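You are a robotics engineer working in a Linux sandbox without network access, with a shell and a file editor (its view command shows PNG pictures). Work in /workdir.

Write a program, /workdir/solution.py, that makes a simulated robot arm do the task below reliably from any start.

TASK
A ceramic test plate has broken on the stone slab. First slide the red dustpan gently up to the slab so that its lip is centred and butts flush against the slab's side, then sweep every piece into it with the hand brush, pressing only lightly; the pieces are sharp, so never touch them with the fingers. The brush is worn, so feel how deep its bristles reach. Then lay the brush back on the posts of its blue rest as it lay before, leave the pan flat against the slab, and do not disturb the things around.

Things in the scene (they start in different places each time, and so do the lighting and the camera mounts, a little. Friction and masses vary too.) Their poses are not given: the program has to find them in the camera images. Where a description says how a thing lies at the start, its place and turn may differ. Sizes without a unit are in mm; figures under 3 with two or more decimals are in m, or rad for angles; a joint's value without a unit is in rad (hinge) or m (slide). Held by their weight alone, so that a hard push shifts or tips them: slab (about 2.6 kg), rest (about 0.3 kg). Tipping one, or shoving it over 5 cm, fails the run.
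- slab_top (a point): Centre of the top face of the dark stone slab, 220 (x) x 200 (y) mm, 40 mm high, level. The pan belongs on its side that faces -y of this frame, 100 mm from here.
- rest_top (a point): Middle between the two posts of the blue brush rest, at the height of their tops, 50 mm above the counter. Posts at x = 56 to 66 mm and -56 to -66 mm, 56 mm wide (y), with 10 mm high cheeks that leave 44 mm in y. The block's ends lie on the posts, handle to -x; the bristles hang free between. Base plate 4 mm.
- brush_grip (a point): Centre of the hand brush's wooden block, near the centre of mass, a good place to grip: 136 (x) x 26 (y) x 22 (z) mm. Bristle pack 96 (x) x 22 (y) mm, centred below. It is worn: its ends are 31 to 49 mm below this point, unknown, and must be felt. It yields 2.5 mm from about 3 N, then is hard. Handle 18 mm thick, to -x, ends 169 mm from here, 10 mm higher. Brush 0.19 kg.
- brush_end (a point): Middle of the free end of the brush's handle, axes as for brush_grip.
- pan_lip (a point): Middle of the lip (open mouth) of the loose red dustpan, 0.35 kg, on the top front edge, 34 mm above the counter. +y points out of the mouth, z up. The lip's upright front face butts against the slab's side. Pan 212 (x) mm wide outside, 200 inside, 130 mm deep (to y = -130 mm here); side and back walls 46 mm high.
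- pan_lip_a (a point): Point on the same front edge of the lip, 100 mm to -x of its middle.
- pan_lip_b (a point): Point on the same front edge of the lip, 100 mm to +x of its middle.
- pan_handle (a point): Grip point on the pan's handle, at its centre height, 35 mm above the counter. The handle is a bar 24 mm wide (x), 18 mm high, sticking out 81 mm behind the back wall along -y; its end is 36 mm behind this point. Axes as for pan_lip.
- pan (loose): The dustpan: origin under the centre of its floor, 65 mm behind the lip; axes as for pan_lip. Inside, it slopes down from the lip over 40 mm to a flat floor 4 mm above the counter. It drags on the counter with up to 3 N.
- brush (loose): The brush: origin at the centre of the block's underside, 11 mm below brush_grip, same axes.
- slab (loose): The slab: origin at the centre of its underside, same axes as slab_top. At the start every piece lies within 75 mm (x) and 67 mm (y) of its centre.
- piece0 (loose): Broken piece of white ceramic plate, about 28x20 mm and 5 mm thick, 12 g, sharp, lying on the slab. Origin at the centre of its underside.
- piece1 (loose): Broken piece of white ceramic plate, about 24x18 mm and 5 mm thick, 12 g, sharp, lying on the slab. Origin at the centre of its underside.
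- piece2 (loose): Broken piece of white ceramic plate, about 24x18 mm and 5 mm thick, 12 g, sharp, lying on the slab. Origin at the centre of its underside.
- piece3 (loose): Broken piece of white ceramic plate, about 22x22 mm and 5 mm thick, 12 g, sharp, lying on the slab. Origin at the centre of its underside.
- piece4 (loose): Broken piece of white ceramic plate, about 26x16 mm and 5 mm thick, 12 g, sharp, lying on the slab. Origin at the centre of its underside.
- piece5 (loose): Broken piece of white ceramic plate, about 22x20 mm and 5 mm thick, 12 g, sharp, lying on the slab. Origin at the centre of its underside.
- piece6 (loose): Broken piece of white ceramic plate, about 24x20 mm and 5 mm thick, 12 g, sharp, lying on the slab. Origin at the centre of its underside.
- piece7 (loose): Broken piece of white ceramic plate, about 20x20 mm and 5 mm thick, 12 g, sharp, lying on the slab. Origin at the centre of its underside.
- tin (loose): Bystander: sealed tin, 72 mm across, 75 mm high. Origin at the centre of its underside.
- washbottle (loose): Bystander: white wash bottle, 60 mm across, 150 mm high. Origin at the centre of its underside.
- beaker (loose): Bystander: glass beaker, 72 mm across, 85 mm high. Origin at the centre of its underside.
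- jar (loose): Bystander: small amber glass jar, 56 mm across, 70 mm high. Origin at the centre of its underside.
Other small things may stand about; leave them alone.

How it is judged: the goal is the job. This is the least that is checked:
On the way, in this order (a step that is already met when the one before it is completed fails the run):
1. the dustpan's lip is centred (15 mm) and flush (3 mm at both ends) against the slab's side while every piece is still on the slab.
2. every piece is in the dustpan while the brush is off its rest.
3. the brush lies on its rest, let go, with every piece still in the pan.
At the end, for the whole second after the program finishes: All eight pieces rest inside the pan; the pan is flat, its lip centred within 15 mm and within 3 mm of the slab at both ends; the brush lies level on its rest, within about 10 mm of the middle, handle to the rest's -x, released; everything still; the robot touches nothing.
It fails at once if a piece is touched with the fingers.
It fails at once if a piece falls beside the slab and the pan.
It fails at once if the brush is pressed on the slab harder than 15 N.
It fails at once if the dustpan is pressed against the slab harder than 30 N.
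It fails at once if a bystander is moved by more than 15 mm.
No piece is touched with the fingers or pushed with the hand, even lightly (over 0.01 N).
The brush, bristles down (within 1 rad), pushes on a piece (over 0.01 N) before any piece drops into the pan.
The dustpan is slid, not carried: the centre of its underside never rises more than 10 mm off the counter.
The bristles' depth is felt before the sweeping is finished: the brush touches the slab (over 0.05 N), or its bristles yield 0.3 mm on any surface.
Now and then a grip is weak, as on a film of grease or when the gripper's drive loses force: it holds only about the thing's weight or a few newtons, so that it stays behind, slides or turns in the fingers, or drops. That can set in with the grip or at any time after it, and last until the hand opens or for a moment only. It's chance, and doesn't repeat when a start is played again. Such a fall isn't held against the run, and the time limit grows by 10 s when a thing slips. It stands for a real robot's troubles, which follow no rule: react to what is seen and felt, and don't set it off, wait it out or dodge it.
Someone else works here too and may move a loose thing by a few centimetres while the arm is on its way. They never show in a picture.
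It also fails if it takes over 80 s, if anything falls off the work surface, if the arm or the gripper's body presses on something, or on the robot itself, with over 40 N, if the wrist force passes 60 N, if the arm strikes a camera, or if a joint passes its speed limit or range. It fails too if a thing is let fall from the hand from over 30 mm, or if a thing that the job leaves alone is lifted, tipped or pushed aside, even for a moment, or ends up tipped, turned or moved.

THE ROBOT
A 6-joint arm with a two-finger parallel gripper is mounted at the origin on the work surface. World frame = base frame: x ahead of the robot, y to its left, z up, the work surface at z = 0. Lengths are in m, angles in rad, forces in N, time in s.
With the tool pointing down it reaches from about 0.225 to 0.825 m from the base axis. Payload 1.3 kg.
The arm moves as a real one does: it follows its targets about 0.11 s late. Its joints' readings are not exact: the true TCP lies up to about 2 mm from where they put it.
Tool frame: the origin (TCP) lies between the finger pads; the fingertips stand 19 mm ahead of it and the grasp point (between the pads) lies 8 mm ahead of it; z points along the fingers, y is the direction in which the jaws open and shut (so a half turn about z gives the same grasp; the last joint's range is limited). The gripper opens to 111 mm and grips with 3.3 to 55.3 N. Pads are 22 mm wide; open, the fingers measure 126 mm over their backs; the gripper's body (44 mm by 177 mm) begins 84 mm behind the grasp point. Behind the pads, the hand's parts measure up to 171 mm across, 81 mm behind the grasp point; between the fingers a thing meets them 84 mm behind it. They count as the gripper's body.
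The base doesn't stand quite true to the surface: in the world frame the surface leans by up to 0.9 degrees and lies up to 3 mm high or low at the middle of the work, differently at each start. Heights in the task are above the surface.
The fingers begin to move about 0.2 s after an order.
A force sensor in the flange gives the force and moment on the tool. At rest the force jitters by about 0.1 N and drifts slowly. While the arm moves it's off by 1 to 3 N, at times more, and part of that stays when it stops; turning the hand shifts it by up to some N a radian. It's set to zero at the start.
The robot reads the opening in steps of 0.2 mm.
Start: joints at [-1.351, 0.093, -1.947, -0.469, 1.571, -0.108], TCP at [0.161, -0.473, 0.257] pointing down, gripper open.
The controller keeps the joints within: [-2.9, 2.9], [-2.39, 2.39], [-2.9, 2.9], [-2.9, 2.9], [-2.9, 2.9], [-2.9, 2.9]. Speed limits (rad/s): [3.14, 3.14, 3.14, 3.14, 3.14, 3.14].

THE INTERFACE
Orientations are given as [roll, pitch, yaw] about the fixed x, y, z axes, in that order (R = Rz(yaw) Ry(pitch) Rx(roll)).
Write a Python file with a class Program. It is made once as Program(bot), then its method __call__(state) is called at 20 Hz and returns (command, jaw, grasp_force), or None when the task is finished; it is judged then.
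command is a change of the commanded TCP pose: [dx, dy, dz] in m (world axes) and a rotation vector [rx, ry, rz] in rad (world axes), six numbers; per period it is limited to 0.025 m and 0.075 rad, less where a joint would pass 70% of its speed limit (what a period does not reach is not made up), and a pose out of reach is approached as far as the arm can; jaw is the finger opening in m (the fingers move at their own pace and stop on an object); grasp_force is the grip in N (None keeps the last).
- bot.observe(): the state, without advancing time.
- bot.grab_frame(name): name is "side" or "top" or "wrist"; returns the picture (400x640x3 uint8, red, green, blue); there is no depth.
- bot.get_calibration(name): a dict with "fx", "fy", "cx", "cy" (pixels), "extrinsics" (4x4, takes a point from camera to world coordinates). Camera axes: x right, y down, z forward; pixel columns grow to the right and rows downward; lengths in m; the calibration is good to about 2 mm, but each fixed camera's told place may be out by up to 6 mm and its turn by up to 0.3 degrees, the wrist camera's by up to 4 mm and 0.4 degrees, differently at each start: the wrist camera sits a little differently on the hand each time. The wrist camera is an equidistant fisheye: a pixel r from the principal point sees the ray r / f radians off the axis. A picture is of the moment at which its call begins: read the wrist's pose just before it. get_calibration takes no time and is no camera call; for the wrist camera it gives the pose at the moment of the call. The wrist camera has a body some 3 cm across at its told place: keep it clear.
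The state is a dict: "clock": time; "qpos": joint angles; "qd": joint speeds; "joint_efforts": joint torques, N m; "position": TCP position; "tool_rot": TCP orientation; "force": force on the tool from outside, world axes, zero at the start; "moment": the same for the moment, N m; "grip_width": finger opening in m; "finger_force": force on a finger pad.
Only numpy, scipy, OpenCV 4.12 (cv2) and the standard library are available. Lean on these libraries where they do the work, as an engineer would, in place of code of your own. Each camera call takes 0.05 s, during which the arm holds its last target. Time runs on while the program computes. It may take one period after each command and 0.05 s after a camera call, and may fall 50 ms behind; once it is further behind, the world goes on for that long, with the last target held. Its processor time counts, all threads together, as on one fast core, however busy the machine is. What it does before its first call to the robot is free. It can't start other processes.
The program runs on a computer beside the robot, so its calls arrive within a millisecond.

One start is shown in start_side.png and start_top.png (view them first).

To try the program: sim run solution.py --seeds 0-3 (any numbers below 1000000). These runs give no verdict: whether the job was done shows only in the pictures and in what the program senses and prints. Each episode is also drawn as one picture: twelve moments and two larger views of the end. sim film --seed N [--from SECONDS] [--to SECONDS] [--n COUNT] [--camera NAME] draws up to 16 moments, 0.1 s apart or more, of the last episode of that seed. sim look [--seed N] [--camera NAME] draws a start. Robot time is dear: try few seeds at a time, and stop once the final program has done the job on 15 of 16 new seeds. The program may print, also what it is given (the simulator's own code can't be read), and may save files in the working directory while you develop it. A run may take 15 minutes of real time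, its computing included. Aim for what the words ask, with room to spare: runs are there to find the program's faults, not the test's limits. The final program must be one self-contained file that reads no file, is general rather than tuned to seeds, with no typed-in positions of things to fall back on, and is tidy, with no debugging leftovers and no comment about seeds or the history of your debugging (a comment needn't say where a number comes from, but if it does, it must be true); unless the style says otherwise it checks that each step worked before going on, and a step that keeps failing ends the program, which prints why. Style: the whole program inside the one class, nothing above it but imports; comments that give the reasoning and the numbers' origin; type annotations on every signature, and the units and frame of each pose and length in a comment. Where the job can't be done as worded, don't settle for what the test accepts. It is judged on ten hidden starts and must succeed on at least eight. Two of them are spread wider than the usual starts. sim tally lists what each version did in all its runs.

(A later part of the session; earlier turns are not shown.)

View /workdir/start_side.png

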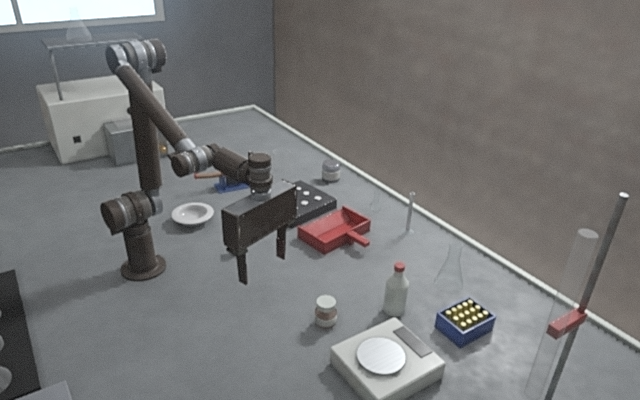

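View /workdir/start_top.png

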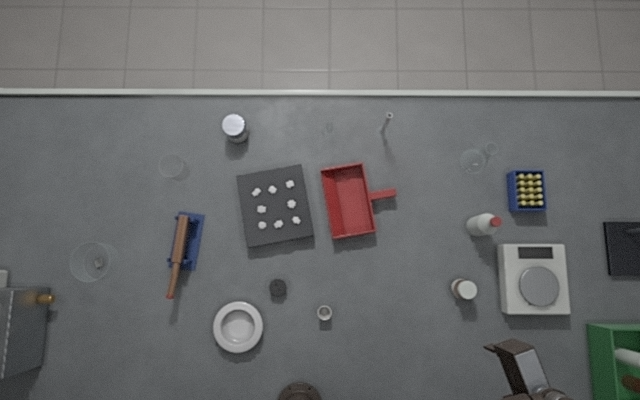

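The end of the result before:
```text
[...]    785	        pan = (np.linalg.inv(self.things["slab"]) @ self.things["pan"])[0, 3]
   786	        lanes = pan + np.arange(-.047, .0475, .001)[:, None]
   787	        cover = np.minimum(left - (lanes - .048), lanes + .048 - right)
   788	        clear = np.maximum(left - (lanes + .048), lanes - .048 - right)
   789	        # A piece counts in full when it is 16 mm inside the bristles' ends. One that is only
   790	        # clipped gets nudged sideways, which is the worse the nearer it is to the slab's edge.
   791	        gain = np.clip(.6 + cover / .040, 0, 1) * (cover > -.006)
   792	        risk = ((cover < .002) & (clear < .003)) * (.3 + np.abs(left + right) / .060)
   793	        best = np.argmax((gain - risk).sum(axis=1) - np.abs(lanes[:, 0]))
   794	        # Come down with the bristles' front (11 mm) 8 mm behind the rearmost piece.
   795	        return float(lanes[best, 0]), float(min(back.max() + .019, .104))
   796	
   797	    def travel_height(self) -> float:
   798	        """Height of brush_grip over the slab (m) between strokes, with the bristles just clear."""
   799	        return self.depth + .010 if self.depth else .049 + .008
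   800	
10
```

```bash
cd /workdir && cat -n solution.py | sed -n 1,330p
```

```bash
cd /workdir && cat -n solution.py | sed -n 331,620p
```

```bash
cd /workdir && cat -n solution.py | sed -n '621,$p'; cat ed.py; sim tally | tail -30
```

```text
     1	from collections.abc import Callable, Generator
     2	from typing import Any
     3	
     4	import cv2
     5	import numpy as np
     6	from scipy.optimize import least_squares
     7	from scipy.spatial.transform import Rotation
     8	
     9	
    10	class Program:
    11	    """Docks the dustpan at the slab, sweeps the pieces into it and lays the brush back.
    12	
    13	    Poses are 4x4 matrices, in the world frame unless said otherwise. Lengths are in m, angles in
    14	    rad, forces in N. A thing's frame has the task's axes, with its origin at slab_top, pan_lip,
    15	    brush_grip or rest_top. The steps are generators that yield one command per period.
    16	    """
    17	
    18	    class Slipped(Exception):
    19	        """The brush isn't where it should be: in the fingers as gripped, or where it was left."""
    20	
    21	    PERIOD = .05  # s
    22	    # Shapes as boxes (x0, x1, y0, y1, z0, z1), m, in each thing's frame, from the task's sizes.
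    23	    # Measured in wrist pictures: the slab's 1 mm bevel, the brush's neck, the rest's base plate.
    24	    SHAPES = {
    25	        "slab": [(-.109, .109, -.099, .099, -.040, 0)],
    26	        "pan": [(-.106, .106, -.130, 0, -.034, 0), (-.106, -.100, -.130, 0, -.034, .012),
    27	                (.100, .106, -.130, 0, -.034, .012), (-.106, .106, -.130, -.124, -.034, .012),
    28	                (-.012, .012, -.211, -.130, -.008, .010)],
    29	        "brush": [(-.068, .068, -.0125, .0125, -.011, .011), (-.100, -.068, -.008, .008, .002, .008),
    30	                  (-.163, -.100, -.0085, .0085, .006, .014)],
    31	        "rest": [(-.085, .085, -.040, .040, -.050, -.046)]
    32	        + [(x, x + .010, *rest) for x in (-.066, .056) for rest in (
    33	            (-.028, .028, -.046, 0), (-.028, -.022, -.046, .010), (.022, .028, -.046, .010))],
    34	    }
    35	    # Height of each origin above the counter, m (the brush's while it lies on its rest).
    36	    HEIGHT = {"slab": .040, "pan": .034, "brush": .061, "rest": .050}
    37	    # The map of the pieces has 1 mm cells over the slab's top: their x and y, m, slab frame.
    38	    MAP_X, MAP_Y = np.meshgrid(np.arange(-106, 107) / 1000, np.arange(-96, 97) / 1000)
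    39	
    40	    def __init__(self, bot: Any) -> None:
    41	        self.bot = bot
    42	        self.state: dict = {}
    43	        self.target = np.eye(4)  # commanded TCP pose
    44	        self.jaw, self.squeeze = .110, 20.  # commanded opening, m, and grip, N
    45	        self.things: dict[str, np.ndarray] = {}  # latest pose of each thing
    46	        self.held: np.ndarray | None = None  # the brush's pose in the tool frame while it's gripped
    47	        self.first_fit: np.ndarray | None = None  # how the camera first made out that pose
    48	        self.depth: float | None = None  # felt height of brush_grip over the bristles' ends, m
    49	        # Until a picture shows otherwise, pieces may be anywhere the task allows.
    50	        self.pieces = (np.abs(self.MAP_X) < .075) & (np.abs(self.MAP_Y) < .067)
    51	        self.collected = 0  # area of ceramic last seen in the pan, mm^2
    52	        self.steps = self.job()
    53	
    54	    def __call__(self, state: dict) -> tuple | None:
    55	        self.state = state
    56	        try:
    57	            return next(self.steps, None)
    58	        except RuntimeError as trouble:
    59	            self.say(f"giving up: {trouble}")
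    60	            return None
    61	
    62	    def say(self, text: str) -> None:
    63	        print(f"{self.state['clock']:5.1f} s  {text}")
    64	
    65	    # ------------------------------------------------------------------ geometry
    66	
    67	    @staticmethod
    68	    def pose(x: float = 0., y: float = 0., z: float = 0., yaw: float = 0.,
    69	             pitch: float = 0., roll: float = 0.) -> np.ndarray:
    70	        """Pose from a position (m) and angles (rad) in its parent frame."""
    71	        out = np.eye(4)
    72	        out[:3, :3] = Rotation.from_euler("xyz", [roll, pitch, yaw]).as_matrix()
    73	        out[:3, 3] = x, y, z
    74	        return out
    75	
    76	    @staticmethod
    77	    def apply(pose: np.ndarray, points: Any) -> np.ndarray:
    78	        """Points (m) given in the pose's own frame, expressed in its parent frame."""
    79	        return np.asarray(points) @ pose[:3, :3].T + pose[:3, 3]
    80	
    81	    @staticmethod
    82	    def yaw_of(pose: np.ndarray) -> float:
    83	        """Heading (rad) of the pose's x axis in its parent frame."""
    84	        return float(np.arctan2(pose[1, 0], pose[0, 0]))
    85	
    86	    @staticmethod
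    87	    def turn_between(start: np.ndarray, end: np.ndarray) -> np.ndarray:
    88	        """Rotation vector (rad, parent axes) that takes one pose's orientation to the other's."""
    89	        return Rotation.from_matrix(end[:3, :3] @ start[:3, :3].T).as_rotvec()
    90	
    91	    def level(self, frame: np.ndarray, x: float = 0., y: float = 0., z: float = 0.) -> np.ndarray:
    92	        """Untilted pose with the frame's heading, at the point (m) given in that frame."""
    93	        return self.pose(*self.apply(frame, (x, y, z)), self.yaw_of(frame))
    94	
    95	    def hand_at(self, frame: np.ndarray, x: float, y: float, z: float, yaw: float = 0.) -> np.ndarray:
    96	        """TCP pose, fingers down, at a point (m) and heading (rad) given in the frame."""
    97	        return self.level(frame, x, y, z) @ self.pose(yaw=yaw, roll=np.pi)
    98	
    99	    def tool(self) -> np.ndarray:
   100	        """The measured TCP pose."""
   101	        return self.pose(*self.state["position"], *self.state["tool_rot"][::-1])
   102	
   103	    @staticmethod
   104	    def crosses(eye: np.ndarray, points: np.ndarray, box: tuple, reach: float) -> np.ndarray:
   105	        """Whether the sight lines from eye through points (m, the box's frame) enter the box
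   106	        before `reach` times the way to the point."""
   107	        near, far = np.zeros(points.shape[:-1]), np.full(points.shape[:-1], reach)
   108	        for axis in range(3):
   109	            ray = points[..., axis] - eye[axis] + 1e-12
   110	            a, b = (box[2 * axis] - eye[axis]) / ray, (box[2 * axis + 1] - eye[axis]) / ray
   111	            near, far = np.maximum(near, np.minimum(a, b)), np.minimum(far, np.maximum(a, b))
   112	        return near < far
   113	
   114	    # ------------------------------------------------------------------ seeing
   115	
   116	    def look(self, camera: str = "wrist") -> dict:
   117	        """A picture with its camera's pose and lens, and the boxes that block its view."""
   118	        self.state = self.bot.observe()
   119	        lens = self.bot.get_calibration(camera)
   120	        view = {"image": self.bot.grab_frame(camera), "camera": np.array(lens["extrinsics"]),
   121	                "f": np.array([lens["fx"], lens["fy"]]), "c": np.array([lens["cx"], lens["cy"]]),
   122	                "fisheye": camera == "wrist", "tool": self.tool(), "blockers": {}}
   123	        if view["fisheye"]:
   124	            # The gripper's body and its tapering fingers, m, tool frame, with 2 to 3 mm to spare.
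   125	            inner = self.state["grip_width"] / 2 - .002
   126	            hand = [(-.025, .025, -.095, .095, -.140, -.076)]
   127	            for wide, thick, end in ((.014, .013, .021), (.014, .021, -.020), (.019, .060, -.065)):
   128	                hand += [(-wide, wide, inner, inner + thick, -.080, end),
   129	                         (-wide, wide, -inner - thick, -inner, -.080, end)]
   130	            view["blockers"]["hand"] = view["tool"], hand
   131	            if self.held is not None:
   132	                self.block_with_brush(view, view["tool"] @ self.held)
   133	        return view
   134	
   135	    @staticmethod
   136	    def block_with_brush(view: dict, brush: np.ndarray) -> None:
   137	        """Note that the brush, at this pose, hides what is behind it (m, brush frame, padded)."""
   138	        view["blockers"]["brush"] = brush, [(-.171, .071, -.016, .016, -.011, .020),
   139	                                            (-.050, .050, -.013, .013, -.028, 0)]
   140	
   141	    @staticmethod
   142	    def project(view: dict, points: np.ndarray) -> np.ndarray:
   143	        """Pixels (column, row) of world points (m)."""
   144	        local = (points - view["camera"][:3, 3]) @ view["camera"][:3, :3]
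   145	        if view["fisheye"]:
   146	            radial = np.hypot(local[..., 0], local[..., 1]) + 1e-12
   147	            scale = np.arctan2(radial, local[..., 2]) / radial
   148	        else:
   149	            scale = 1 / local[..., 2]
   150	        return local[..., :2] * scale[..., None] * view["f"] + view["c"]
   151	
   152	    def visible(self, view: dict, name: str, points: np.ndarray) -> np.ndarray:
   153	        """Which world points (m) of the named thing are in the picture and behind nothing else."""
   154	        pixels = self.project(view, points)
   155	        seen = np.all((pixels > 3) & (pixels < np.array(view["image"].shape[1::-1]) - 4), axis=-1)
   156	        for blocker, (frame, boxes) in view["blockers"].items():
   157	            back = np.linalg.inv(frame)
   158	            eye, local = self.apply(back, view["camera"][:3, 3]), self.apply(back, points)
   159	            for box in boxes if blocker != name else []:
   160	                seen &= ~self.crosses(eye, local, box, 1.)
   161	        return seen
   162	
   163	    @staticmethod
   164	    def sample(image: np.ndarray, pixels: np.ndarray) -> np.ndarray:
   165	        """The image's values at a 2-D array of pixel positions."""
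   166	        return cv2.remap(image, pixels.astype(np.float32), None, cv2.INTER_LINEAR,
   167	                         borderMode=cv2.BORDER_REPLICATE)
   168	
   169	    @staticmethod
   170	    def likeness(view: dict, name: str) -> np.ndarray:
   171	        """A picture that steps by about 1 at the named thing's edges. Log colour ratios, less
   172	        their median (the grey counter), don't depend on the lighting. The grey slab is known by
   173	        the sharpness of its edges instead: its shadow is as dark as itself, but soft."""
   174	        if name not in view:
   175	            r, g, b = cv2.split(cv2.log(view["image"].astype(np.float32) + 15))
   176	            red, yellow = (cv2.GaussianBlur(c - np.median(c[:300:8, ::8]), (0, 0), .7)
   177	                           for c in (r - g, g - b))
   178	            if name == "slab":
   179	                grey = r + g + b
   180	                view[name] = 3 * (cv2.GaussianBlur(grey, (0, 0), .5) - cv2.GaussianBlur(grey, (0, 0), 1.5))
   181	            elif name == "pan":
   182	                view[name] = np.clip((red - 2 * np.maximum(yellow, 0)) / .45, 0, 1)
   183	            elif name == "brush":
   184	                view[name] = np.clip(np.minimum(red / .2, yellow / .13), 0, 1)
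   185	            else:
   186	                view[name] = np.clip(-(red + yellow) / .2 - .2, 0, 1)
   187	        return view[name]
   188	
   189	    def outline(self, view: dict, name: str, pose: np.ndarray) -> tuple[np.ndarray, np.ndarray]:
   190	        """Points on the silhouette of the thing at this pose (for the slab, on all of its top's
   191	        rim too), and for each a point just outside it. All in m, in the thing's frame."""
   192	        eye = self.apply(np.linalg.inv(pose), view["camera"][:3, 3])
   193	        points, outer = [], []
   194	        for box in self.SHAPES[name]:
   195	            limits = np.reshape(box, (3, 2))
   196	            facing = np.c_[eye < limits[:, 0], eye > limits[:, 1]]
   197	            for along, a, b in ((0, 1, 2), (1, 0, 2), (2, 0, 1)):
   198	                # Only the brush's short ends tell where it is lengthwise, so they get more points.
   199	                spacing, margin = (.0007, .0015) if name == "brush" and along > 0 else (.003, .003)
   200	                steps = np.arange(limits[along, 0] + margin, limits[along, 1] - margin + 1e-6, spacing)
   201	                for i, j in ((0, 0), (0, 1), (1, 0), (1, 1)):
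   202	                    if facing[a, i] != facing[b, j] or (name == "slab" and b == 2 and j == 1):
   203	                        edge, away = np.zeros((len(steps), 3)), np.zeros(3)
   204	                        edge[:, along], edge[:, a], edge[:, b] = steps, limits[a, i], limits[b, j]
   205	                        away[a], away[b] = 2 * i - 1, 2 * j - 1
   206	                        points.append(edge)
   207	                        outer.append(edge + .0005 * away)
   208	        points, outer = np.vstack(points), np.vstack(outer)
   209	        keep = np.ones(len(points), bool)
   210	        for box in self.SHAPES[name] if name != "slab" else []:
   211	            keep &= ~self.crosses(eye, outer, box, np.inf)
   212	        return points[keep], outer[keep]
   213	
   214	    def search(self, view: dict, name: str, around: np.ndarray, span: float, turn: float) -> np.ndarray:
   215	        """Rough pose: the best match of the thing's outline within +-span (m, world x and y) and
   216	        +-turn (rad) of the pose `around`, in the picture laid flat at that height."""
   217	        cell, eye, centre = .003, view["camera"][:3, 3], around[:3, 3]
   218	        plans = []
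   219	        for change in np.linspace(-turn, turn, 2 * int(turn / .05) + 1):
   220	            pose = self.pose(*centre, change) @ self.pose(*-centre) @ around
   221	            rays = self.apply(pose, self.outline(view, name, pose)[0]) - eye
   222	            flat = eye + rays * (centre[2] - eye[2]) / rays[:, 2:] - centre
   223	            plans.append((pose, np.rint(flat[:, :2] / cell).astype(int)))
   224	        cells, slack = np.vstack([plan for _, plan in plans]), int(span / cell)
   225	        low, high = cells.min(axis=0), cells.max(axis=0)
   226	        xs, ys = (centre[i] + cell * np.arange(low[i] - slack, high[i] + slack + 1) for i in (0, 1))
   227	        grid = np.dstack([*np.meshgrid(xs, ys), np.full((len(ys), len(xs)), centre[2])])
   228	        picture = self.likeness(view, name)
   229	        steep = cv2.magnitude(cv2.Sobel(picture, -1, 1, 0), cv2.Sobel(picture, -1, 0, 1)) / 4
   230	        steep = cv2.GaussianBlur(np.clip(steep - .15, 0, .4), (0, 0), 1.)
   231	        steep = self.sample(steep, self.project(view, grid)) * self.visible(view, name, grid)
   232	        steep = cv2.GaussianBlur(steep, (0, 0), .7)
   233	        best, found = -np.inf, around
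   234	        for pose, plan in plans:
   235	            score = sum(steep[j:j + 2 * slack + 1, i:i + 2 * slack + 1] for i, j in plan - low)
   236	            _, top, _, place = cv2.minMaxLoc(score)
   237	            if top > best:
   238	                best, found = top, self.pose(*(cell * (np.array(place) - slack))) @ pose
   239	        return found
   240	
   241	    def find_edges(self, view: dict, name: str, pose: np.ndarray, reach: int) -> tuple:
   242	        """For each visible outline point (m, the thing's frame): the outward normal and the
   243	        nearest edge within `reach` (both in pixels), and whether that edge is a clear one."""
   244	        points, outer = self.outline(view, name, pose)
   245	        seen = self.visible(view, name, self.apply(pose, points))
   246	        points, outer = points[seen], outer[seen]
   247	        if len(points) < 25:  # too little in view to fix a pose
   248	            return points, points, points, np.zeros(len(points), bool)
   249	        along = points + (np.abs(outer - points) < 1e-9) * .0005
   250	        pixels, ahead, outside = (self.project(view, self.apply(pose, p)) for p in (points, along, outer))
   251	        normals = (ahead - pixels)[:, ::-1] * (1, -1)
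   252	        normals /= np.linalg.norm(normals, axis=1, keepdims=True) + 1e-12
   253	        normals *= np.where(np.sum((outside - pixels) * normals, axis=1) < 0, -1, 1)[:, None]
   254	        offsets = np.arange(-reach - 3, reach + 3.1, .5)
   255	        across = pixels[:, None] + offsets[:, None] * normals[:, None]
   256	        profile = self.sample(self.likeness(view, name), across)
   257	        drop, offsets = profile[:, :-4] - profile[:, 4:], offsets[2:-2]
   258	        # The clipped likeness finds an edge, but only the plain colours place it without bias.
   259	        colour = self.sample(view["image"], across).astype(float)
   260	        if name == "slab":
   261	            drop, contrast = np.abs(drop), np.sum((colour[:, 1:-3] - colour[:, 3:-1]) ** 2, axis=2)
   262	        else:
   263	            tint = colour @ {"pan": (1, -.5, -.5), "brush": (1, 0, -1), "rest": (-1, 0, 1)}[name]
   264	            contrast = np.maximum(tint[:, :-4] - tint[:, 4:], 0)
   265	        peak = 4 + np.argmax((drop * (1 - .5 * (offsets / reach) ** 2))[:, 4:-4], axis=1)
   266	        window = peak[:, None] + np.arange(-4, 5)
   267	        weight = np.take_along_axis(contrast, window, axis=1) ** 2 + 1e-9
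   268	        edges = pixels + normals * np.average(offsets[window], axis=1, weights=weight)[:, None]
   269	        return points, normals, edges, drop[np.arange(len(peak)), peak] > .22
   270	
   271	    def fit(self, view: dict, name: str, start: np.ndarray, freedom: tuple,
   272	            reaches: tuple = (9, 5, 3)) -> tuple[np.ndarray, float]:
   273	        """Refine a pose until the outline lies on the picture's edges, sought within each of
   274	        `reaches` (pixels) in turn. `freedom` is how far x, y, z (m), yaw, pitch and roll (rad) may
   275	        plausibly be off, in the thing's frame; 0 fixes one. Also returns the share of the visible
   276	        outline that then lies on an edge."""
   277	        scale = np.diag(freedom)[np.array(freedom) > 0]
   278	        change, share = np.zeros(len(scale)), 0.
   279	        for reach in reaches:
   280	            points, normals, edges, clear = self.find_edges(view, name, start @ self.pose(*change @ scale), reach)
   281	            if not clear.any():
   282	                return start, 0.
   283	
   284	            def misfit(values: np.ndarray) -> np.ndarray:
   285	                off = self.project(view, self.apply(start @ self.pose(*values @ scale), points)) - edges
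   286	                return np.r_[np.sum(off * normals, axis=1)[clear], values]
   287	
   288	            result = least_squares(misfit, change, loss="soft_l1", f_scale=reach / 8, max_nfev=6)
   289	            change, share = result.x, np.sum(np.abs(result.fun[:clear.sum()]) < 1.5) / len(points)
   290	        return start @ self.pose(*change @ scale), float(share)
   291	
   292	    def locate(self, view: dict, name: str, lift: float = 0.) -> bool:
   293	        """Update a thing's pose from a wrist picture, if it's found; its height may change by
   294	        about `lift` (m). The nearest edges are tried first, as a shadow's or a neighbour's may be
   295	        stronger. Someone may have moved the thing, so the last resort is to search 7 cm around."""
   296	        freedom, last = (.01, .01, lift, .1, 0, 0), self.things[name]
   297	        fits = [self.fit(view, name, last, freedom, (4, 3, 3))]
   298	        if fits[0][1] < .93:
   299	            fits.append(self.fit(view, name, last, freedom))
   300	        if max(share for _, share in fits) < .85:
   301	            fits.append(self.fit(view, name, self.search(view, name, last, .07, .35), freedom, (5, 4, 3)))
   302	        pose, share = max(fits, key=lambda found: found[1])
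   303	        if share > .55:
   304	            self.things[name] = pose
   305	        return share > .55
   306	
   307	    def require(self, view: dict, name: str, lift: float = 0.) -> None:
   308	        """Like locate, but takes up to two more pictures and then gives up."""
   309	        if not (self.locate(view, name, lift) or any(
   310	                self.locate({**self.look(), "blockers": view["blockers"]}, name, lift) for _ in range(2))):
   311	            raise RuntimeError(f"the {name} can't be made out in the wrist picture")
   312	
   313	    def crowd_of_specks(self, view: dict) -> np.ndarray:
   314	        """Centre (m, world x and y) of the densest crowd of white specks on a dark ground within
   315	        the arm's reach. From the top camera, the pieces mark the slab better than its edges do."""
   316	        xs, ys = np.meshgrid(np.arange(.15, .90, .003), np.arange(-.70, .80, .003))
   317	        grid = np.dstack([xs, ys, np.full_like(xs, self.HEIGHT["slab"])])
   318	        colours = self.sample(view["image"], self.project(view, grid))
   319	        flat = colours.min(axis=2)
   320	        ground = cv2.medianBlur(flat, 25)  # over 75 mm, of which the pieces cover less than half
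   321	        specks = (flat > 1.7 * ground) & (flat > .75 * colours.max(axis=2)) & (ground < np.median(flat))
   322	        densest = grid.reshape(-1, 3)[np.argmax(cv2.blur(specks.astype(np.float32), (51, 51)))]
   323	        crowd = specks & (np.linalg.norm(grid - densest, axis=2) < .125)
   324	        if not crowd.any():
   325	            raise RuntimeError("no pieces are to be seen from above")
   326	        return grid[crowd].mean(axis=0)[:2]
   327	
   328	    def survey(self) -> None:
   329	        """Rough poses of everything from the top camera, while the arm is still out of its way."""
   330	        view = self.look("top")
```

```text
   331	        centre = self.crowd_of_specks(view)
   332	        for name, span in (("slab", .027), ("pan", .40), ("brush", .55)):  # m around the pieces
   333	            pose = self.search(view, name, self.pose(*centre, self.HEIGHT[name]), span, .7)
   334	            pose = self.search(view, name, pose, .018, .1)  # again, with the perspective of that place
   335	            self.things[name], share = self.fit(view, name, pose, (.01, .01, 0, .1, 0, 0))
   336	            if share < .25:
   337	                raise RuntimeError(f"the {name} isn't to be seen from above")
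   338	        self.things["rest"] = self.things["brush"] @ self.pose(z=-.011)
   339	
   340	    def white_on(self, view: dict, grid: np.ndarray, seen: np.ndarray) -> tuple[np.ndarray, np.ndarray]:
   341	        """Which points of a 1 mm grid (m, world) are white ceramic, and which could be judged.
   342	        A piece is narrower than 29 mm and far lighter than its ground; glare is wider."""
   343	        flat = self.sample(view["image"].min(axis=2), self.project(view, grid))
   344	        ground = np.where(seen, flat, 255).astype(np.uint8)
   345	        ground = cv2.morphologyEx(ground, cv2.MORPH_CLOSE, np.ones((5, 5)))  # fills the pieces' shadows
   346	        ground = cv2.morphologyEx(ground, cv2.MORPH_OPEN, np.ones((29, 29)))
   347	        seen = seen & (ground < 185)
   348	        return seen & (flat > np.minimum(.6 * ground + .4 * 240, 1.8 * ground + 15)), seen
   349	
   350	    def map_pieces(self, view: dict) -> None:
   351	        """Renew the map of the pieces wherever this picture shows the slab's top."""
   352	        grid = self.apply(self.things["slab"], np.dstack([self.MAP_X, self.MAP_Y, 0 * self.MAP_X + .003]))
   353	        white, seen = self.white_on(view, grid, self.visible(view, "slab", grid))
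   354	        pieces = np.where(seen, white, self.pieces).astype(np.uint8)
   355	        self.pieces = cv2.morphologyEx(pieces, cv2.MORPH_OPEN, np.ones((7, 7))) > 0
   356	
   357	    def white_in_pan(self, view: dict) -> int:
   358	        """Area (mm^2) of ceramic seen on the pan's floor and slope."""
   359	        xs, ys = np.meshgrid(np.arange(-.097, .097, .001), np.arange(-.121, -.003, .001))
   360	        floor = np.maximum(-.030, .75 * ys) + .003  # the slope falls 30 mm in 40; pan frame
   361	        grid = self.apply(self.things["pan"], np.dstack([xs, ys, floor]))
   362	        colours = self.sample(view["image"], self.project(view, grid))
   363	        # Even in the shade, ceramic is told from the red pan by its want of colour.
   364	        return int(np.sum((colours.min(axis=2) > .8 * colours.max(axis=2)) & self.visible(view, "pan", grid)))
   365	
   366	    def pan_offset(self, view: dict, slab_lift: float = 0., pan_lift: float = 0.) -> tuple[float, float]:
   367	        """Find slab and pan in one picture, so that the camera's own errors cancel (the lifts, m,
   368	        as for locate). Returns how far the lip is off centre and the wider of the gaps at its
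   369	        ends (m, slab frame)."""
   370	        # The pan hides or shades the foot of the slab's side once it is near; the slab hides the lip.
   371	        view["blockers"]["pan"] = self.things["pan"], [(-.115, .115, -.130, .015, -.035, .002)]
   372	        self.require(view, "slab", slab_lift)
   373	        view["blockers"]["slab"] = self.things["slab"], self.SHAPES["slab"]
   374	        self.require(view, "pan", pan_lift)
   375	        ends = self.apply(np.linalg.inv(self.things["slab"]) @ self.things["pan"], [(-.1, 0, 0), (.1, 0, 0)])
   376	        return float(ends[:, 0].mean()), float(-.1 - ends[:, 1].min())
   377	
   378	    # ------------------------------------------------------------------ moving
   379	
   380	    def step(self, pose: np.ndarray) -> Generator:
   381	        """One period with this TCP pose as the target."""
   382	        command = np.r_[pose[:3, 3] - self.target[:3, 3], self.turn_between(self.target, pose)]
   383	        self.target = pose
   384	        yield command, self.jaw, self.squeeze
   385	        if self.held is not None and abs(self.state["grip_width"] - .026) > .004:
   386	            raise self.Slipped("the fingers have lost the 26 mm block")
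   387	
   388	    def nudge(self, shift: Any) -> Generator:
   389	        """One period with the target shifted (m, world)."""
   390	        yield from self.step(self.pose(*shift) @ self.target)
   391	
   392	    def wait(self, seconds: float) -> Generator:
   393	        """Hold the target; returns the mean force (N, world) of the last three periods."""
   394	        forces = []
   395	        for _ in range(round(seconds / self.PERIOD)):
   396	            yield from self.step(self.target)
   397	            forces.append(self.state["force"])
   398	        return np.mean(forces[-3:], axis=0)
   399	
   400	    def path(self, goal: np.ndarray, speed: float, ease: float) -> list[np.ndarray]:
   401	        """TCP poses, one a period, on the straight line from the target to the goal, with at most
   402	        this speed (m/s), this acceleration (m/s^2) and 1.4 rad/s."""
   403	        start = self.target
   404	        shift, turn = goal[:3, 3] - start[:3, 3], self.turn_between(start, goal)
   405	        length = np.linalg.norm(shift)
   406	        # A minimum-jerk move peaks at 1.875 length / time and at 5.77 length / time^2.
   407	        seconds = max(1.875 * length / speed, 1.875 * np.linalg.norm(turn) / 1.4, np.sqrt(5.77 * length / ease))
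   408	        poses = []
   409	        for u in np.linspace(0, 1, int(seconds / self.PERIOD) + 2)[1:]:
   410	            u = u ** 3 * (10 - 15 * u + 6 * u * u)
   411	            poses.append(self.pose(*(start[:3, 3] + u * shift)))
   412	            poses[-1][:3, :3] = Rotation.from_rotvec(u * turn).as_matrix() @ start[:3, :3]
   413	        return poses
   414	
   415	    def glide(self, goal: np.ndarray, speed: float = .45, ease: float = 1.2, limit: float = np.inf) -> Generator:
   416	        """Move the TCP to the goal. Stops and returns False if the force changes by `limit` (N)."""
   417	        calm = self.state["force"]
   418	        for pose in self.path(goal, speed, ease):
   419	            yield from self.step(pose)
   420	            if np.linalg.norm(self.state["force"] - calm) > limit:
   421	                yield from self.nudge(np.clip(self.state["position"] - pose[:3, 3], -.014, .014))
   422	                return False
   423	        return True
   424	
   425	    def reach(self, goal: np.ndarray, speed: float = .45, ease: float = 1.2, limit: float = np.inf) -> Generator:
   426	        """Glide, then let the lagging arm arrive and come to rest."""
   427	        arrived = yield from self.glide(goal, speed, ease, limit)
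   428	        yield from self.wait(.2)
   429	        return arrived
   430	
   431	    def rise(self, height: float) -> Generator:
   432	        """Move straight up to at least this TCP height (m, world)."""
   433	        if self.target[2, 3] < height:
   434	            yield from self.glide(self.pose(z=height - self.target[2, 3]) @ self.target)
   435	
   436	    def feel(self, direction: np.ndarray, distance: float, speed: float, threshold: float) -> Generator:
   437	        """Creep along a world direction until the force against it has risen by `threshold` (N).
   438	        Returns the TCP position (m, world) at that moment, or None if nothing is met within
   439	        `distance` (m). The sensor's zero wanders, so the rise is counted from the way so far."""
   440	        against = [-self.state["force"] @ direction] * 3
   441	        for _ in range(int(distance / speed / self.PERIOD)):
   442	            yield from self.nudge(direction * speed * self.PERIOD)
   443	            against.append(-self.state["force"] @ direction)
   444	            rise = np.array(against[-2:]) - np.median(against[:-2])
   445	            if rise.min() > threshold or rise[-1] > 2 * threshold:
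   446	                touch = self.state["position"]
   447	                # Take back the 0.11 s by which the target has run ahead of the arm.
   448	                yield from self.nudge(-direction * speed * .11)
   449	                return touch
   450	        return None
   451	
   452	    def set_jaw(self, opening: float, squeeze: float) -> Generator:
   453	        """Open or close the fingers (m, N) and wait until they have stopped."""
   454	        self.jaw, self.squeeze = opening, squeeze
   455	        yield from self.wait(.3)
   456	        for _ in range(30):
   457	            before = self.state["grip_width"]
   458	            yield from self.wait(.05)
   459	            if abs(self.state["grip_width"] - before) < .0005:
   460	                break
   461	
   462	    def close_in(self, name: str, grasp: Callable[[], np.ndarray]) -> Generator:
   463	        """Lower the open hand to the TCP pose grasp() and look once more, since the thing may
   464	        have been moved meanwhile. Returns whether it is between the fingers as planned."""
   465	        goal = grasp()
   466	        yield from self.glide(self.pose(z=.045) @ goal)
   467	        if not (yield from self.reach(goal, .12, 1., 8.)) or not self.locate(self.look(), name):
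   468	            return False
   469	        off = np.linalg.inv(self.tool()) @ grasp()
   470	        distance, turn = np.hypot(*off[:2, 3]), abs(self.yaw_of(off))
   471	        if distance > .015 or turn > .15:
   472	            return False
   473	        if distance > .003 or turn > .03:
   474	            return (yield from self.reach(self.target @ off, .05, .3, 8.))
   475	        return True
   476	
   477	    # ------------------------------------------------------------------ the dustpan
   478	
   479	    def pan_grasp(self) -> np.ndarray:
   480	        """TCP pose with the grasp point (8 mm ahead) on pan_handle, 175 mm behind the lip."""
   481	        return self.hand_at(self.things["pan"], 0, -.175, .009, -np.pi / 2)
   482	
   483	    def grip_pan(self) -> Generator:
   484	        """Grip the pan's handle; returns the force reading (N, world) of the free hand there."""
   485	        for _ in range(4):
   486	            self.jaw = .080
   487	            yield from self.rise(.10)
   488	            yield from self.reach(self.pose(z=.075) @ self.pan_grasp())
   489	            self.require(self.look(), "pan")
   490	            if (yield from self.close_in("pan", self.pan_grasp)):
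   491	                free = yield from self.wait(.1)
   492	                yield from self.set_jaw(0., 20.)  # ample for the 3 N of drag
   493	                if abs(self.state["grip_width"] - .024) < .004:
   494	                    return free
   495	                yield from self.set_jaw(.080, 20.)
   496	            self.say("the pan's handle isn't between the fingers; aiming again")
   497	        raise RuntimeError("the pan's handle can't be gripped")
   498	
   499	    def held_pan(self, in_hand: np.ndarray) -> np.ndarray:
   500	        """The gripped pan's pose as seen now, given the pose expected in the tool frame."""
   501	        view = self.look()
   502	        return self.fit(view, "pan", view["tool"] @ in_hand, (.005, .015, 0, 0, 0, 0), (16, 6, 3))[0]
   503	
   504	    def slide_pan(self, free: np.ndarray) -> Generator:
   505	        """Slide the gripped pan to the slab and press it home; returns False if the grip slips.
   506	        `free` is the force reading (N, world) of the free hand."""
   507	        slab = self.things["slab"]
   508	        # The pads have squared the handle: only the pan's place in the hand is left to measure.
   509	        square = np.linalg.inv(self.pan_grasp()) @ self.things["pan"]
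   510	        self.things["pan"] = self.held_pan(square)
   511	        in_hand = np.linalg.inv(self.tool()) @ self.things["pan"]
   512	        # To 7 mm short of the slab. The height gives way to the force, as the counter leans.
   513	        goal = slab @ self.pose(0, -.107, (self.things["pan"] - slab)[2, 3]) @ np.linalg.inv(self.things["pan"]) @ self.target
   514	        lift = 0.
   515	        for pose in self.path(goal, .09, .25):
   516	            force = self.state["force"] - free
   517	            if np.hypot(*force[:2]) > 12:
   518	                break
   519	            lift = np.clip(lift + .0001 * (force[2] - 1), -.003, .005)
   520	            yield from self.step(self.pose(z=lift) @ pose)
   521	        yield from self.wait(.15)
   522	        expected, self.things["pan"] = self.tool() @ in_hand, self.level(self.held_pan(in_hand))
   523	        if np.linalg.norm((self.things["pan"] - expected)[:2, 3]) > .004:
   524	            return False
   525	        self.squeeze = 9.  # loose enough for the pan to square itself on the slab
   526	        # The slab itself starts to slide at about 6 N, so press lightly and no further than 6 mm
   527	        # past where it was seen.
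   528	        gap = -.1 - (np.linalg.inv(slab) @ self.things["pan"])[1, 3]
   529	        yield from self.feel(slab[:3, 1], gap + .006, .008, 2.5)
   530	        # Let the push fade, or the arm springs forward when the fingers open.
   531	        for _ in range(6):
   532	            yield from self.nudge(np.clip(.0002 * (self.state["force"] - free), -.001, .001))
   533	        self.things["pan"] = self.level(self.tool() @ in_hand)
   534	        return True
   535	
   536	    def check_pan(self, tolerance: float, slab_lift: float = 0.) -> Generator:
   537	        """Look from right above the seam, with pan and slab in view. Returns whether the lip is
   538	        centred and its gaps read less than `tolerance` (m); they read up to 1 mm too small."""
   539	        yield from self.rise(.09)
   540	        self.jaw = .110
   541	        yield from self.reach(self.hand_at(self.things["slab"], -.05, -.11, .19))
   542	        view = self.look()
   543	        off, gap = self.pan_offset(view, slab_lift, .005)
   544	        self.map_pieces(view)
   545	        self.collected = self.white_in_pan(view)
   546	        self.say(f"the lip is {off * 1000:+.1f} mm off centre and {gap * 1000:.1f} mm from the slab")
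   547	        return abs(off) < .008 and gap < tolerance
   548	
   549	    def dock_pan(self) -> Generator:
   550	        """Slide the pan against the slab until a look confirms it."""
   551	        for attempt in range(5):
   552	            # The slab is measured with the hand turned as for the grip, so camera errors cancel.
   553	            self.jaw = .110
   554	            yield from self.rise(.09)
   555	            yield from self.reach(self.hand_at(self.things["pan"], 0, .02, .20, -np.pi / 2))
   556	            self.pan_offset(self.look(), .005 if attempt == 0 else 0., .005)
   557	            # The arm starts some mm from its target; at rest here, the two must agree.
   558	            yield from self.wait(.1)
   559	            self.target = self.tool()
   560	            home = yield from self.slide_pan((yield from self.grip_pan()))
   561	            yield from self.set_jaw(.060, self.squeeze)
   562	            if not home:
   563	                self.say("the pan has slipped in the fingers; gripping it anew")
   564	            elif (yield from self.check_pan(.0015 if attempt == 0 else .002, .005)):
   565	                return
   566	        raise RuntimeError("the pan won't sit flush and centred against the slab")
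   567	
   568	    # ------------------------------------------------------------------ the brush
   569	
   570	    def brush_grasp(self) -> np.ndarray:
   571	        """TCP pose with the grasp point 3 mm above brush_grip: the fingertips then stay 23 mm
   572	        or more above the bristles' ends, well clear of the 5 mm pieces."""
   573	        return self.things["brush"] @ self.pose(z=.011, roll=np.pi)
   574	
   575	    def hand_for(self, name: str, x: float, y: float, z: float) -> np.ndarray:
   576	        """TCP pose that holds brush_grip at a point (m) in the named thing's frame, axes alike."""
   577	        return self.level(self.things[name], x, y, z) @ np.linalg.inv(self.held)
   578	
   579	    def inspect_brush(self) -> Generator:
   580	        """Look at the loose brush from above, and at the rest if the brush lies there. Returns
   581	        brush_grip's pose in the rest's frame."""
   582	        yield from self.reach(self.hand_at(self.things["brush"], -.03, 0, .09))
   583	        view = self.look()
   584	        near_rest = np.linalg.norm((self.things["brush"] - self.things["rest"])[:2, 3]) < .02
   585	        if not self.locate(view, "brush", .005 * near_rest):
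   586	            raise self.Slipped("the brush isn't where it was")
   587	        if near_rest:
   588	            self.block_with_brush(view, self.things["brush"])
   589	            self.locate(view, "rest", .004)
   590	        return np.linalg.inv(self.things["rest"]) @ self.things["brush"]
   591	
   592	    def take_brush(self) -> Generator:
   593	        """Grip the brush where it stands and lift it. Returns whether it stood level: only then
   594	        are its bristles known to be level in the hand."""
   595	        for _ in range(4):
   596	            self.jaw = .070
   597	            place = yield from self.inspect_brush()
   598	            level = abs(place[2, 0]) < .05
   599	            if level and np.hypot(*place[:2, 3]) < .012:  # on its rest, which gives the better height
   600	                self.things["brush"][2, 3] = self.things["rest"][2, 3] + .011
   601	            elif self.things["brush"][2, 3] < self.things["rest"][2, 3] + .004:
   602	                self.jaw = .046  # down on the counter there is little room between slab and rest
   603	            if (yield from self.close_in("brush", self.brush_grasp)):
   604	                yield from self.set_jaw(0., 45.)
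   605	                view = self.look()
   606	                if abs(self.state["grip_width"] - .026) < .003 and self.locate(view, "brush"):
   607	                    self.held = self.pose(*(np.linalg.inv(view["tool"]) @ self.things["brush"])[:3, 3], roll=np.pi)
   608	                    self.first_fit, self.depth = None, None
   609	                    self.check_grip(view)
   610	                    yield from self.lift_brush()
   611	                    return level
   612	                yield from self.set_jaw(.060, 45.)
   613	            self.say("the brush isn't between the fingers; aiming again")
   614	            yield from self.rise(self.things["brush"][2, 3] + .06)
   615	        raise RuntimeError("the brush can't be gripped")
   616	
   617	    def carry_height(self) -> float:
   618	        """Height of brush_grip over the slab's top (m) on the way between rest and slab: as low
   619	        as is safe, in case it drops. The bristles must clear the rest's cheeks (60 mm), or the
   620	        tin and beaker (up to 85 mm) if there is room for one of them in between."""
```

```text
   621	        apart = np.linalg.norm((self.things["rest"] - self.things["slab"])[:2, 3])
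   622	        obstacle = .085 if apart > .100 + .072 + .040 else .060
   623	        return obstacle + .005 - self.HEIGHT["slab"] + (self.depth or .049)
   624	
   625	    def lift_brush(self) -> Generator:
   626	        """Lift the brush to where it can be carried, and check the grip."""
   627	        height = self.hand_for("slab", 0, 0, self.carry_height())[2, 3]
   628	        yield from self.reach(self.pose(z=height - self.target[2, 3]) @ self.target, .2, .5)
   629	        self.check_grip(self.look())
   630	
   631	    def check_grip(self, view: dict) -> None:
   632	        """Raise Slipped unless the picture shows the brush in the fingers as it first did. With
   633	        the background, the fit's height wanders by up to 6 mm and its pitch by 0.05 rad."""
   634	        pose, share = self.fit(view, "brush", view["tool"] @ self.held, (.01, .002, .01, .01, .1, 0))
   635	        pose = np.linalg.inv(view["tool"]) @ pose
   636	        if self.first_fit is None:
   637	            self.first_fit = pose
   638	        slip = np.linalg.inv(self.first_fit) @ pose
   639	        if share < .6 or abs(slip[0, 3]) > .003 or abs(slip[2, 3]) > .010 or abs(slip[0, 2]) > .10:
   640	            raise self.Slipped("the brush has shifted in the fingers")
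   641	
   642	    def let_go(self, distance: float) -> Generator:
   643	        """Lower the brush by up to `distance` (m) until it is borne, and open the fingers. They
   644	        hold it loosely meanwhile, so that it turns level on what it meets."""
   645	        held, self.held = self.held, None
   646	        if self.state["grip_width"] > .012:
   647	            self.squeeze = 5.
   648	            yield from self.feel(np.array([0., 0., -1.]), distance, .014, 2.5)
   649	        self.things["brush"] = self.level(self.tool() @ held)
   650	        yield from self.set_jaw(.055, self.squeeze)
   651	        yield from self.glide(self.pose(z=.035) @ self.target, ease=.6)
   652	
   653	    def return_brush(self) -> Generator:
   654	        """Lay the brush on its rest and let go; raises Slipped unless a look confirms it."""
   655	        yield from self.lift_brush()
   656	        above = self.carry_height() - .010  # the rest's top is 10 mm above the slab's
   657	        for _ in range(3):
   658	            yield from self.reach(self.hand_for("rest", 0, 0, above), .3, .8)
   659	            view = self.look()
   660	            self.check_grip(view)
   661	            self.locate(view, "rest")
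   662	            # The bristles have 8 mm of room to each post, and the arm strays sideways if hurried.
   663	            yield from self.glide(self.hand_for("rest", 0, 0, above), ease=.3)
   664	            yield from self.reach(self.hand_for("rest", 0, 0, .017), .06, .2, 5.)
   665	            self.locate(self.look(), "rest")
   666	            # Bristles caught on a post would hold the block 20 mm or more too high.
   667	            off = (self.tool() - self.hand_for("rest", 0, 0, .011))[:3, 3]
   668	            if np.hypot(*off[:2]) < .006 and off[2] < .016:
   669	                break
   670	            self.say("the brush has missed the middle of its rest; aiming again")
   671	            yield from self.lift_brush()
   672	        else:
   673	            raise RuntimeError("the brush won't go between the posts of its rest")
   674	        yield from self.let_go(.016)
   675	        place = yield from self.inspect_brush()
   676	        self.say(f"the brush lies {place[0, 3] * 1000:+.1f}, {place[1, 3] * 1000:+.1f} mm from the rest's middle")
   677	        if np.hypot(*place[:2, 3]) > .007 or abs(self.yaw_of(place)) > .08 or abs(place[2, 3] - .011) > .009:
   678	            raise self.Slipped("the brush doesn't lie true on its rest")
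   679	
   680	    # ------------------------------------------------------------------ after a slip
   681	
   682	    def spot_brush(self, view: dict, span: float, heights: Any, roll: float = 0., pitch: float = 0.) -> float:
   683	        """Update the brush's pose from a search within `span` (m) of its last place, at these
   684	        heights over the counter (m), this roll, and a pitch of up to about `pitch` (rad). Returns
   685	        the share of the outline that fits."""
   686	        last, floor = self.things["brush"], self.things["slab"][2, 3] - self.HEIGHT["slab"]
   687	        starts = [self.pose(*last[:2, 3], floor + height, self.yaw_of(last), 0, roll) for height in heights]
   688	        freedom = (.01, .003, .01, 0, .1, 0) if roll else (.01, .01, .004, .1, pitch, 0)
   689	        fits = [self.fit(view, "brush", self.search(view, "brush", start, span, .5), freedom) for start in starts]
   690	        self.things["brush"], share = max(fits, key=lambda found: found[1])
   691	        if share < .4:
   692	            raise RuntimeError("the fallen brush can't be made out")
   693	        return share
   694	
   695	    def bristle_side(self, view: dict) -> int:
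   696	        """Seen from straight above: +1 or -1 if the bristles stick out to the +y or -y of the
   697	        brush, 0 if they are hidden under it. The dark gaps between the tufts give them away."""
   698	        xs, ys = np.meshgrid(np.arange(-.044, .044, .0005), np.arange(.016, .028, .001))
   699	        stripes = []
   700	        for side in (1, -1):
   701	            strip = self.apply(self.level(self.things["brush"]), np.dstack([xs, side * ys, 0 * xs + .008]))
   702	            grey = self.sample(view["image"].max(axis=2), self.project(view, strip))
   703	            line = np.log(np.median(grey, axis=0) + 15.).astype(np.float32)[None]
   704	            stripes.append(np.percentile(cv2.morphologyEx(line, cv2.MORPH_BLACKHAT, np.ones((1, 11))), 90))
   705	        return 0 if max(stripes) < .12 else 1 if stripes[0] > stripes[1] else -1
   706	
   707	    def find_brush(self) -> Generator:
   708	        """Find the brush near where it was lost; returns the side it lies on (see bristle_side)."""
   709	        self.jaw = .110
   710	        yield from self.rise(.13)
   711	        for span, heights in ((.14, (.020, .050, .080)), (.03, (.015, .030, .045, .060, .075, .090))):
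   712	            above = self.hand_at(self.level(self.things["brush"]), -.065, 0, 0)
   713	            above[2, 3] = .19
   714	            yield from self.reach(above)
   715	            view = self.look()
   716	            share = self.spot_brush(view, span, heights)
   717	        side = self.bristle_side(view) if share < .9 else 0
   718	        slab = self.things["slab"]
   719	        on_slab = np.all(np.abs((np.linalg.inv(slab) @ self.things["brush"])[:2, 3]) < (.11, .10))
   720	        ground = self.HEIGHT["slab"] * on_slab  # m over the counter
   721	        if side:
   722	            self.spot_brush(view, .03, (ground + .014,), side * np.pi / 2)
   723	        elif share < .85:  # not standing level: caught on something
   724	            self.spot_brush(view, .03, (ground + .04, ground + .065), pitch=.15)
   725	        # Even the shortest bristles hold an upright brush's grip 31 mm up.
   726	        lowest = slab[2, 3] - self.HEIGHT["slab"] + ground + (.011 if side else .031)
   727	        self.things["brush"][2, 3] = max(self.things["brush"][2, 3], lowest)
   728	        self.block_with_brush(view, self.things["brush"])
   729	        self.locate(view, "rest")
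   730	        self.map_pieces(view)
   731	        return side
   732	
   733	    def right_brush(self, side: int) -> Generator:
   734	        """Pick a brush that lies on its side up by the round handle, and roll it onto its rest.
   735	        The hand can lean 8 degrees one way at the counter and 52 the other way at the rest before
   736	        it touches; from the remaining 30 degrees the block drops upright by its own weight."""
   737	        brush = self.things["brush"]
   738	        pieces = self.apply(self.things["slab"], np.c_[self.MAP_X[self.pieces], self.MAP_Y[self.pieces],
   739	                                                       np.zeros(self.pieces.sum())])
   740	        spots = [self.level(brush, x, 0, .010) for x in (-.113, -.130, -.147)]
   741	        spots = [spot for spot in spots if np.all(np.linalg.norm((pieces - spot[:3, 3])[:, :2], axis=1) > .034)]
   742	        if not spots:
   743	            raise RuntimeError("the fallen brush's handle lies among the pieces")
   744	        grasp = spots[0] @ self.pose(roll=side * np.radians(8)) @ self.pose(z=.013, roll=np.pi)
   745	        self.jaw = .036
   746	        yield from self.reach(grasp @ self.pose(z=-.035))
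   747	        yield from self.reach(grasp, .05, .3, 6.)
   748	        yield from self.set_jaw(0., 55.)
   749	        if abs(self.state["grip_width"] - .018) < .004:
   750	            to_hand = np.linalg.inv(brush) @ self.tool()
   751	            over, down = (self.things["rest"] @ self.pose(0, -.005 * side, z, roll=side * np.radians(30)) @ to_hand
   752	                          for z in (.068, .024))
   753	            yield from self.glide(self.pose(z=.125 - brush[2, 3]) @ self.target, .2, .6)
   754	            yield from self.reach(over, .25, .6)
   755	            yield from self.reach(down, .06, .2, 5.)
   756	            yield from self.feel(np.array([0., 0., -1.]), .018, .014, 2.)
   757	            self.things["brush"] = self.things["rest"] @ self.pose(z=.011)
   758	        yield from self.set_jaw(.055, 55.)
   759	        yield from self.glide(self.pose(z=.02) @ self.target @ self.pose(z=-.05), ease=.8)
   760	
   761	    def recover_brush(self) -> Generator:
   762	        """Set down what the hand still holds, and leave the brush found and standing upright."""
   763	        if self.held is not None:
   764	            held, self.held = self.held, None
   765	            yield from self.wait(.25)  # empty fingers need this long to shut
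   766	            self.held = held
   767	            # No lower than brush_grip 22 mm over the slab: the fingertips stay above the pieces.
   768	            yield from self.let_go(self.target[2, 3] - self.hand_for("slab", 0, 0, .022)[2, 3])
   769	        for _ in range(3):
   770	            side = yield from self.find_brush()
   771	            if not side:
   772	                return
   773	            self.say("the brush lies on its side; righting it")
   774	            yield from self.right_brush(side)
   775	        raise RuntimeError("the fallen brush can't be righted")
   776	
   777	    # ------------------------------------------------------------------ sweeping
   778	
   779	    def plan_stroke(self) -> tuple[float, float]:
   780	        """The next stroke's lane x and starting y for brush_grip (m, slab frame)."""
   781	        _, _, stats, _ = cv2.connectedComponentsWithStats(self.pieces.astype(np.uint8))
   782	        left, right = self.MAP_X[0, stats[1:, 0]], self.MAP_X[0, stats[1:, 0] + stats[1:, 2] - 1]
   783	        back = self.MAP_Y[stats[1:, 1] + stats[1:, 3] - 1, 0]
   784	        # The bristles (48 mm each way) must pass the pan's walls (100 mm) with 5 mm to spare.
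   785	        pan = (np.linalg.inv(self.things["slab"]) @ self.things["pan"])[0, 3]
   786	        lanes = pan + np.arange(-.047, .0475, .001)[:, None]
   787	        cover = np.minimum(left - (lanes - .048), lanes + .048 - right)
   788	        clear = np.maximum(left - (lanes + .048), lanes - .048 - right)
   789	        # A piece counts in full when it is 16 mm inside the bristles' ends. One that is only
   790	        # clipped gets nudged sideways, which is the worse the nearer it is to the slab's edge.
   791	        gain = np.clip(.6 + cover / .040, 0, 1) * (cover > -.006)
   792	        risk = ((cover < .002) & (clear < .003)) * (.3 + np.abs(left + right) / .060)
   793	        best = np.argmax((gain - risk).sum(axis=1) - np.abs(lanes[:, 0]))
   794	        # Come down with the bristles' front (11 mm) 8 mm behind the rearmost piece.
   795	        return float(lanes[best, 0]), float(min(back.max() + .019, .104))
   796	
   797	    def travel_height(self) -> float:
   798	        """Height of brush_grip over the slab (m) between strokes, with the bristles just clear."""
   799	        return self.depth + .010 if self.depth else .049 + .008
   800	
   801	    def stroke(self, lane: float, start: float) -> Generator:
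   802	        """Feel for the slab at (lane, start) (m, slab frame), then sweep from there into the pan."""
   803	        above = self.travel_height()
   804	        yield from self.reach(self.hand_for("slab", lane, start, above), .2, .6)
   805	        free = (yield from self.wait(.1))[2]
   806	        touch = yield from self.feel(np.array([0., 0., -1.]), above - .021, .013, 1.8)
   807	        if touch is None:
   808	            raise self.Slipped("the bristles met no resistance")
   809	        self.depth = touch[2] - self.hand_for("slab", lane, start, 0)[2, 3]
   810	        self.say(f"the bristles reach {self.depth * 1000:.1f} mm deep; sweeping at x = {lane * 1000:+.0f} mm")
   811	        # The stroke ends with the bristles' front 10 mm past the edge: every piece is then on the
   812	        # pan's slope, while the slab still bears the brush.
   813	        origin, ahead, length = self.target, -self.things["slab"][:3, 1], start + .099
   814	        travel, lift = 0., .002  # the arm dips by 2 mm or so as its joints start to move
   815	        while travel < length:
   816	            # 70 mm/s, eased in and out at 0.1 m/s^2: the soft arm dips and overshoots otherwise.
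   817	            travel += self.PERIOD * min(.07, np.sqrt(.2 * (min(travel, length - travel) + .0005)))
   818	            # Hold the 3 N at which the bristles yield, within what a 0.9 degree lean can ask for.
   819	            press = self.state["force"][2] - free
   820	            lift += .0001 * np.clip(press - 3., -2 if travel < length - .012 else 0, 8)
   821	            room = .003 + .016 * travel
   822	            lift = np.clip(lift, -room, room + .010 * (press > 6))
   823	            yield from self.step(self.pose(*(ahead * travel + (0, 0, lift))) @ origin)
   824	        yield from self.wait(.1)
   825	        yield from self.glide(self.pose(*(-.012 * ahead + (0, 0, .011))) @ self.target, ease=.6)
   826	
   827	    def sweep(self) -> Generator:
   828	        """Sweep until no piece is seen on the slab, or the pan is seen to have been moved."""
   829	        lane = -.02
   830	        for _ in range(6):
   831	            behind = min(self.MAP_Y[self.pieces].max(initial=.060) + .020, .104)
   832	            # Back along the swept lane, low, to look from behind the pieces.
   833	            above = self.travel_height()
   834	            if self.depth is None:
   835	                yield from self.glide(self.hand_for("slab", -.02, behind, self.carry_height()), .3, .8)
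   836	            else:
   837	                yield from self.glide(self.hand_for("slab", lane, behind, above), .25, .8)
   838	            if not (yield from self.reach(self.hand_for("slab", -.02, behind, above), .3, .6, 5.)):
   839	                raise self.Slipped("the brush has met the slab too soon")
   840	            view = self.look()
   841	            self.check_grip(view)
   842	            off, gap = self.pan_offset(view)
   843	            self.map_pieces(view)
   844	            if not self.pieces.any() or abs(off) > .012 or gap > .010:
   845	                return
   846	            lane, start = self.plan_stroke()
   847	            yield from self.stroke(lane, start)
   848	            # What can't be seen of the lane counts as swept; the last look at the slab sees it all.
   849	            self.pieces &= np.abs(self.MAP_X - lane) > .048
   850	            self.map_pieces(self.look())
   851	
   852	    def job(self) -> Generator:
   853	        """The whole task."""
   854	        self.target = self.tool()
   855	        self.survey()
   856	        yield from self.dock_pan()
   857	        for _ in range(6):
   858	            try:
   859	                if (yield from self.take_brush()) and self.pieces.any():
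   860	                    yield from self.sweep()
   861	                yield from self.return_brush()
   862	            except self.Slipped as slip:
   863	                self.say(f"{slip}; taking it anew")
   864	                yield from self.recover_brush()
   865	                continue
   866	            if not (yield from self.check_pan(.002)):
   867	                yield from self.dock_pan()
   868	            if not self.pieces.any():
   869	                # The pieces touch and overlap in the pan, so they are judged by area (about 3000 mm^2).
   870	                if self.collected < 1800:
   871	                    raise RuntimeError("the slab is clear, but the pan holds too few pieces")
   872	                self.say(f"done: the slab is clear and {self.collected} mm^2 of ceramic lie in the pan")
   873	                return
   874	        raise RuntimeError("the sweeping keeps going wrong")
s=open('solution.py').read()
def cut(a,b,new):
    global s
    i=s.index(a); j=s.index(b,i) if b else len(s); s=s[:i]+new+s[j:]
def rep(a,b):
    global s
    assert s.count(a)==1,(s.count(a),a); s=s.replace(a,b)
def save(): open('solution.py','w').write(s)
version 1, probe.py: 1 runs, on seeds 0; peak wrist force 0 N, highest fall 0 mm, largest shift of a thing to be left alone 0 mm
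version 2, probe.py: 4 runs, on seeds 0-3; peak wrist force 3 N, highest fall 0 mm, largest shift of a thing to be left alone 0 mm
version 3, probe.py: 3 runs, on seeds 0,2-3; peak wrist force 3 N, highest fall 0 mm, largest shift of a thing to be left alone 0 mm
version 4, dev.py: 2 runs, on seeds 0-1; peak wrist force 9 N, highest fall 6 mm, largest shift of a thing to be left alone 0 mm
version 5, dev.py: 4 runs, on seeds 0,2-4; peak wrist force 9 N, highest fall 6 mm, largest shift of a thing to be left alone 0 mm
version 6, dev.py: 6 runs, on seeds 3-8; peak wrist force 9 N, highest fall 6 mm, largest shift of a thing to be left alone 0 mm
version 7, dev.py: 6 runs, on seeds 3-8; peak wrist force 8 N, highest fall 51 mm, largest shift of a thing to be left alone 0 mm
version 8, dev.py: 4 runs, on seeds 3-5,7; peak wrist force 8 N, highest fall 53 mm, largest shift of a thing to be left alone 0 mm
version 9, dev.py: 5 runs, on seeds 2,4,6-8; peak wrist force 9 N, highest fall 45 mm, largest shift of a thing to be left alone 0 mm
version 10, dev.py: 8 runs, on seeds 10-17; peak wrist force 9 N, highest fall 6 mm, largest shift of a thing to be left alone 0 mm
The program as it stands hasn't run.
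```

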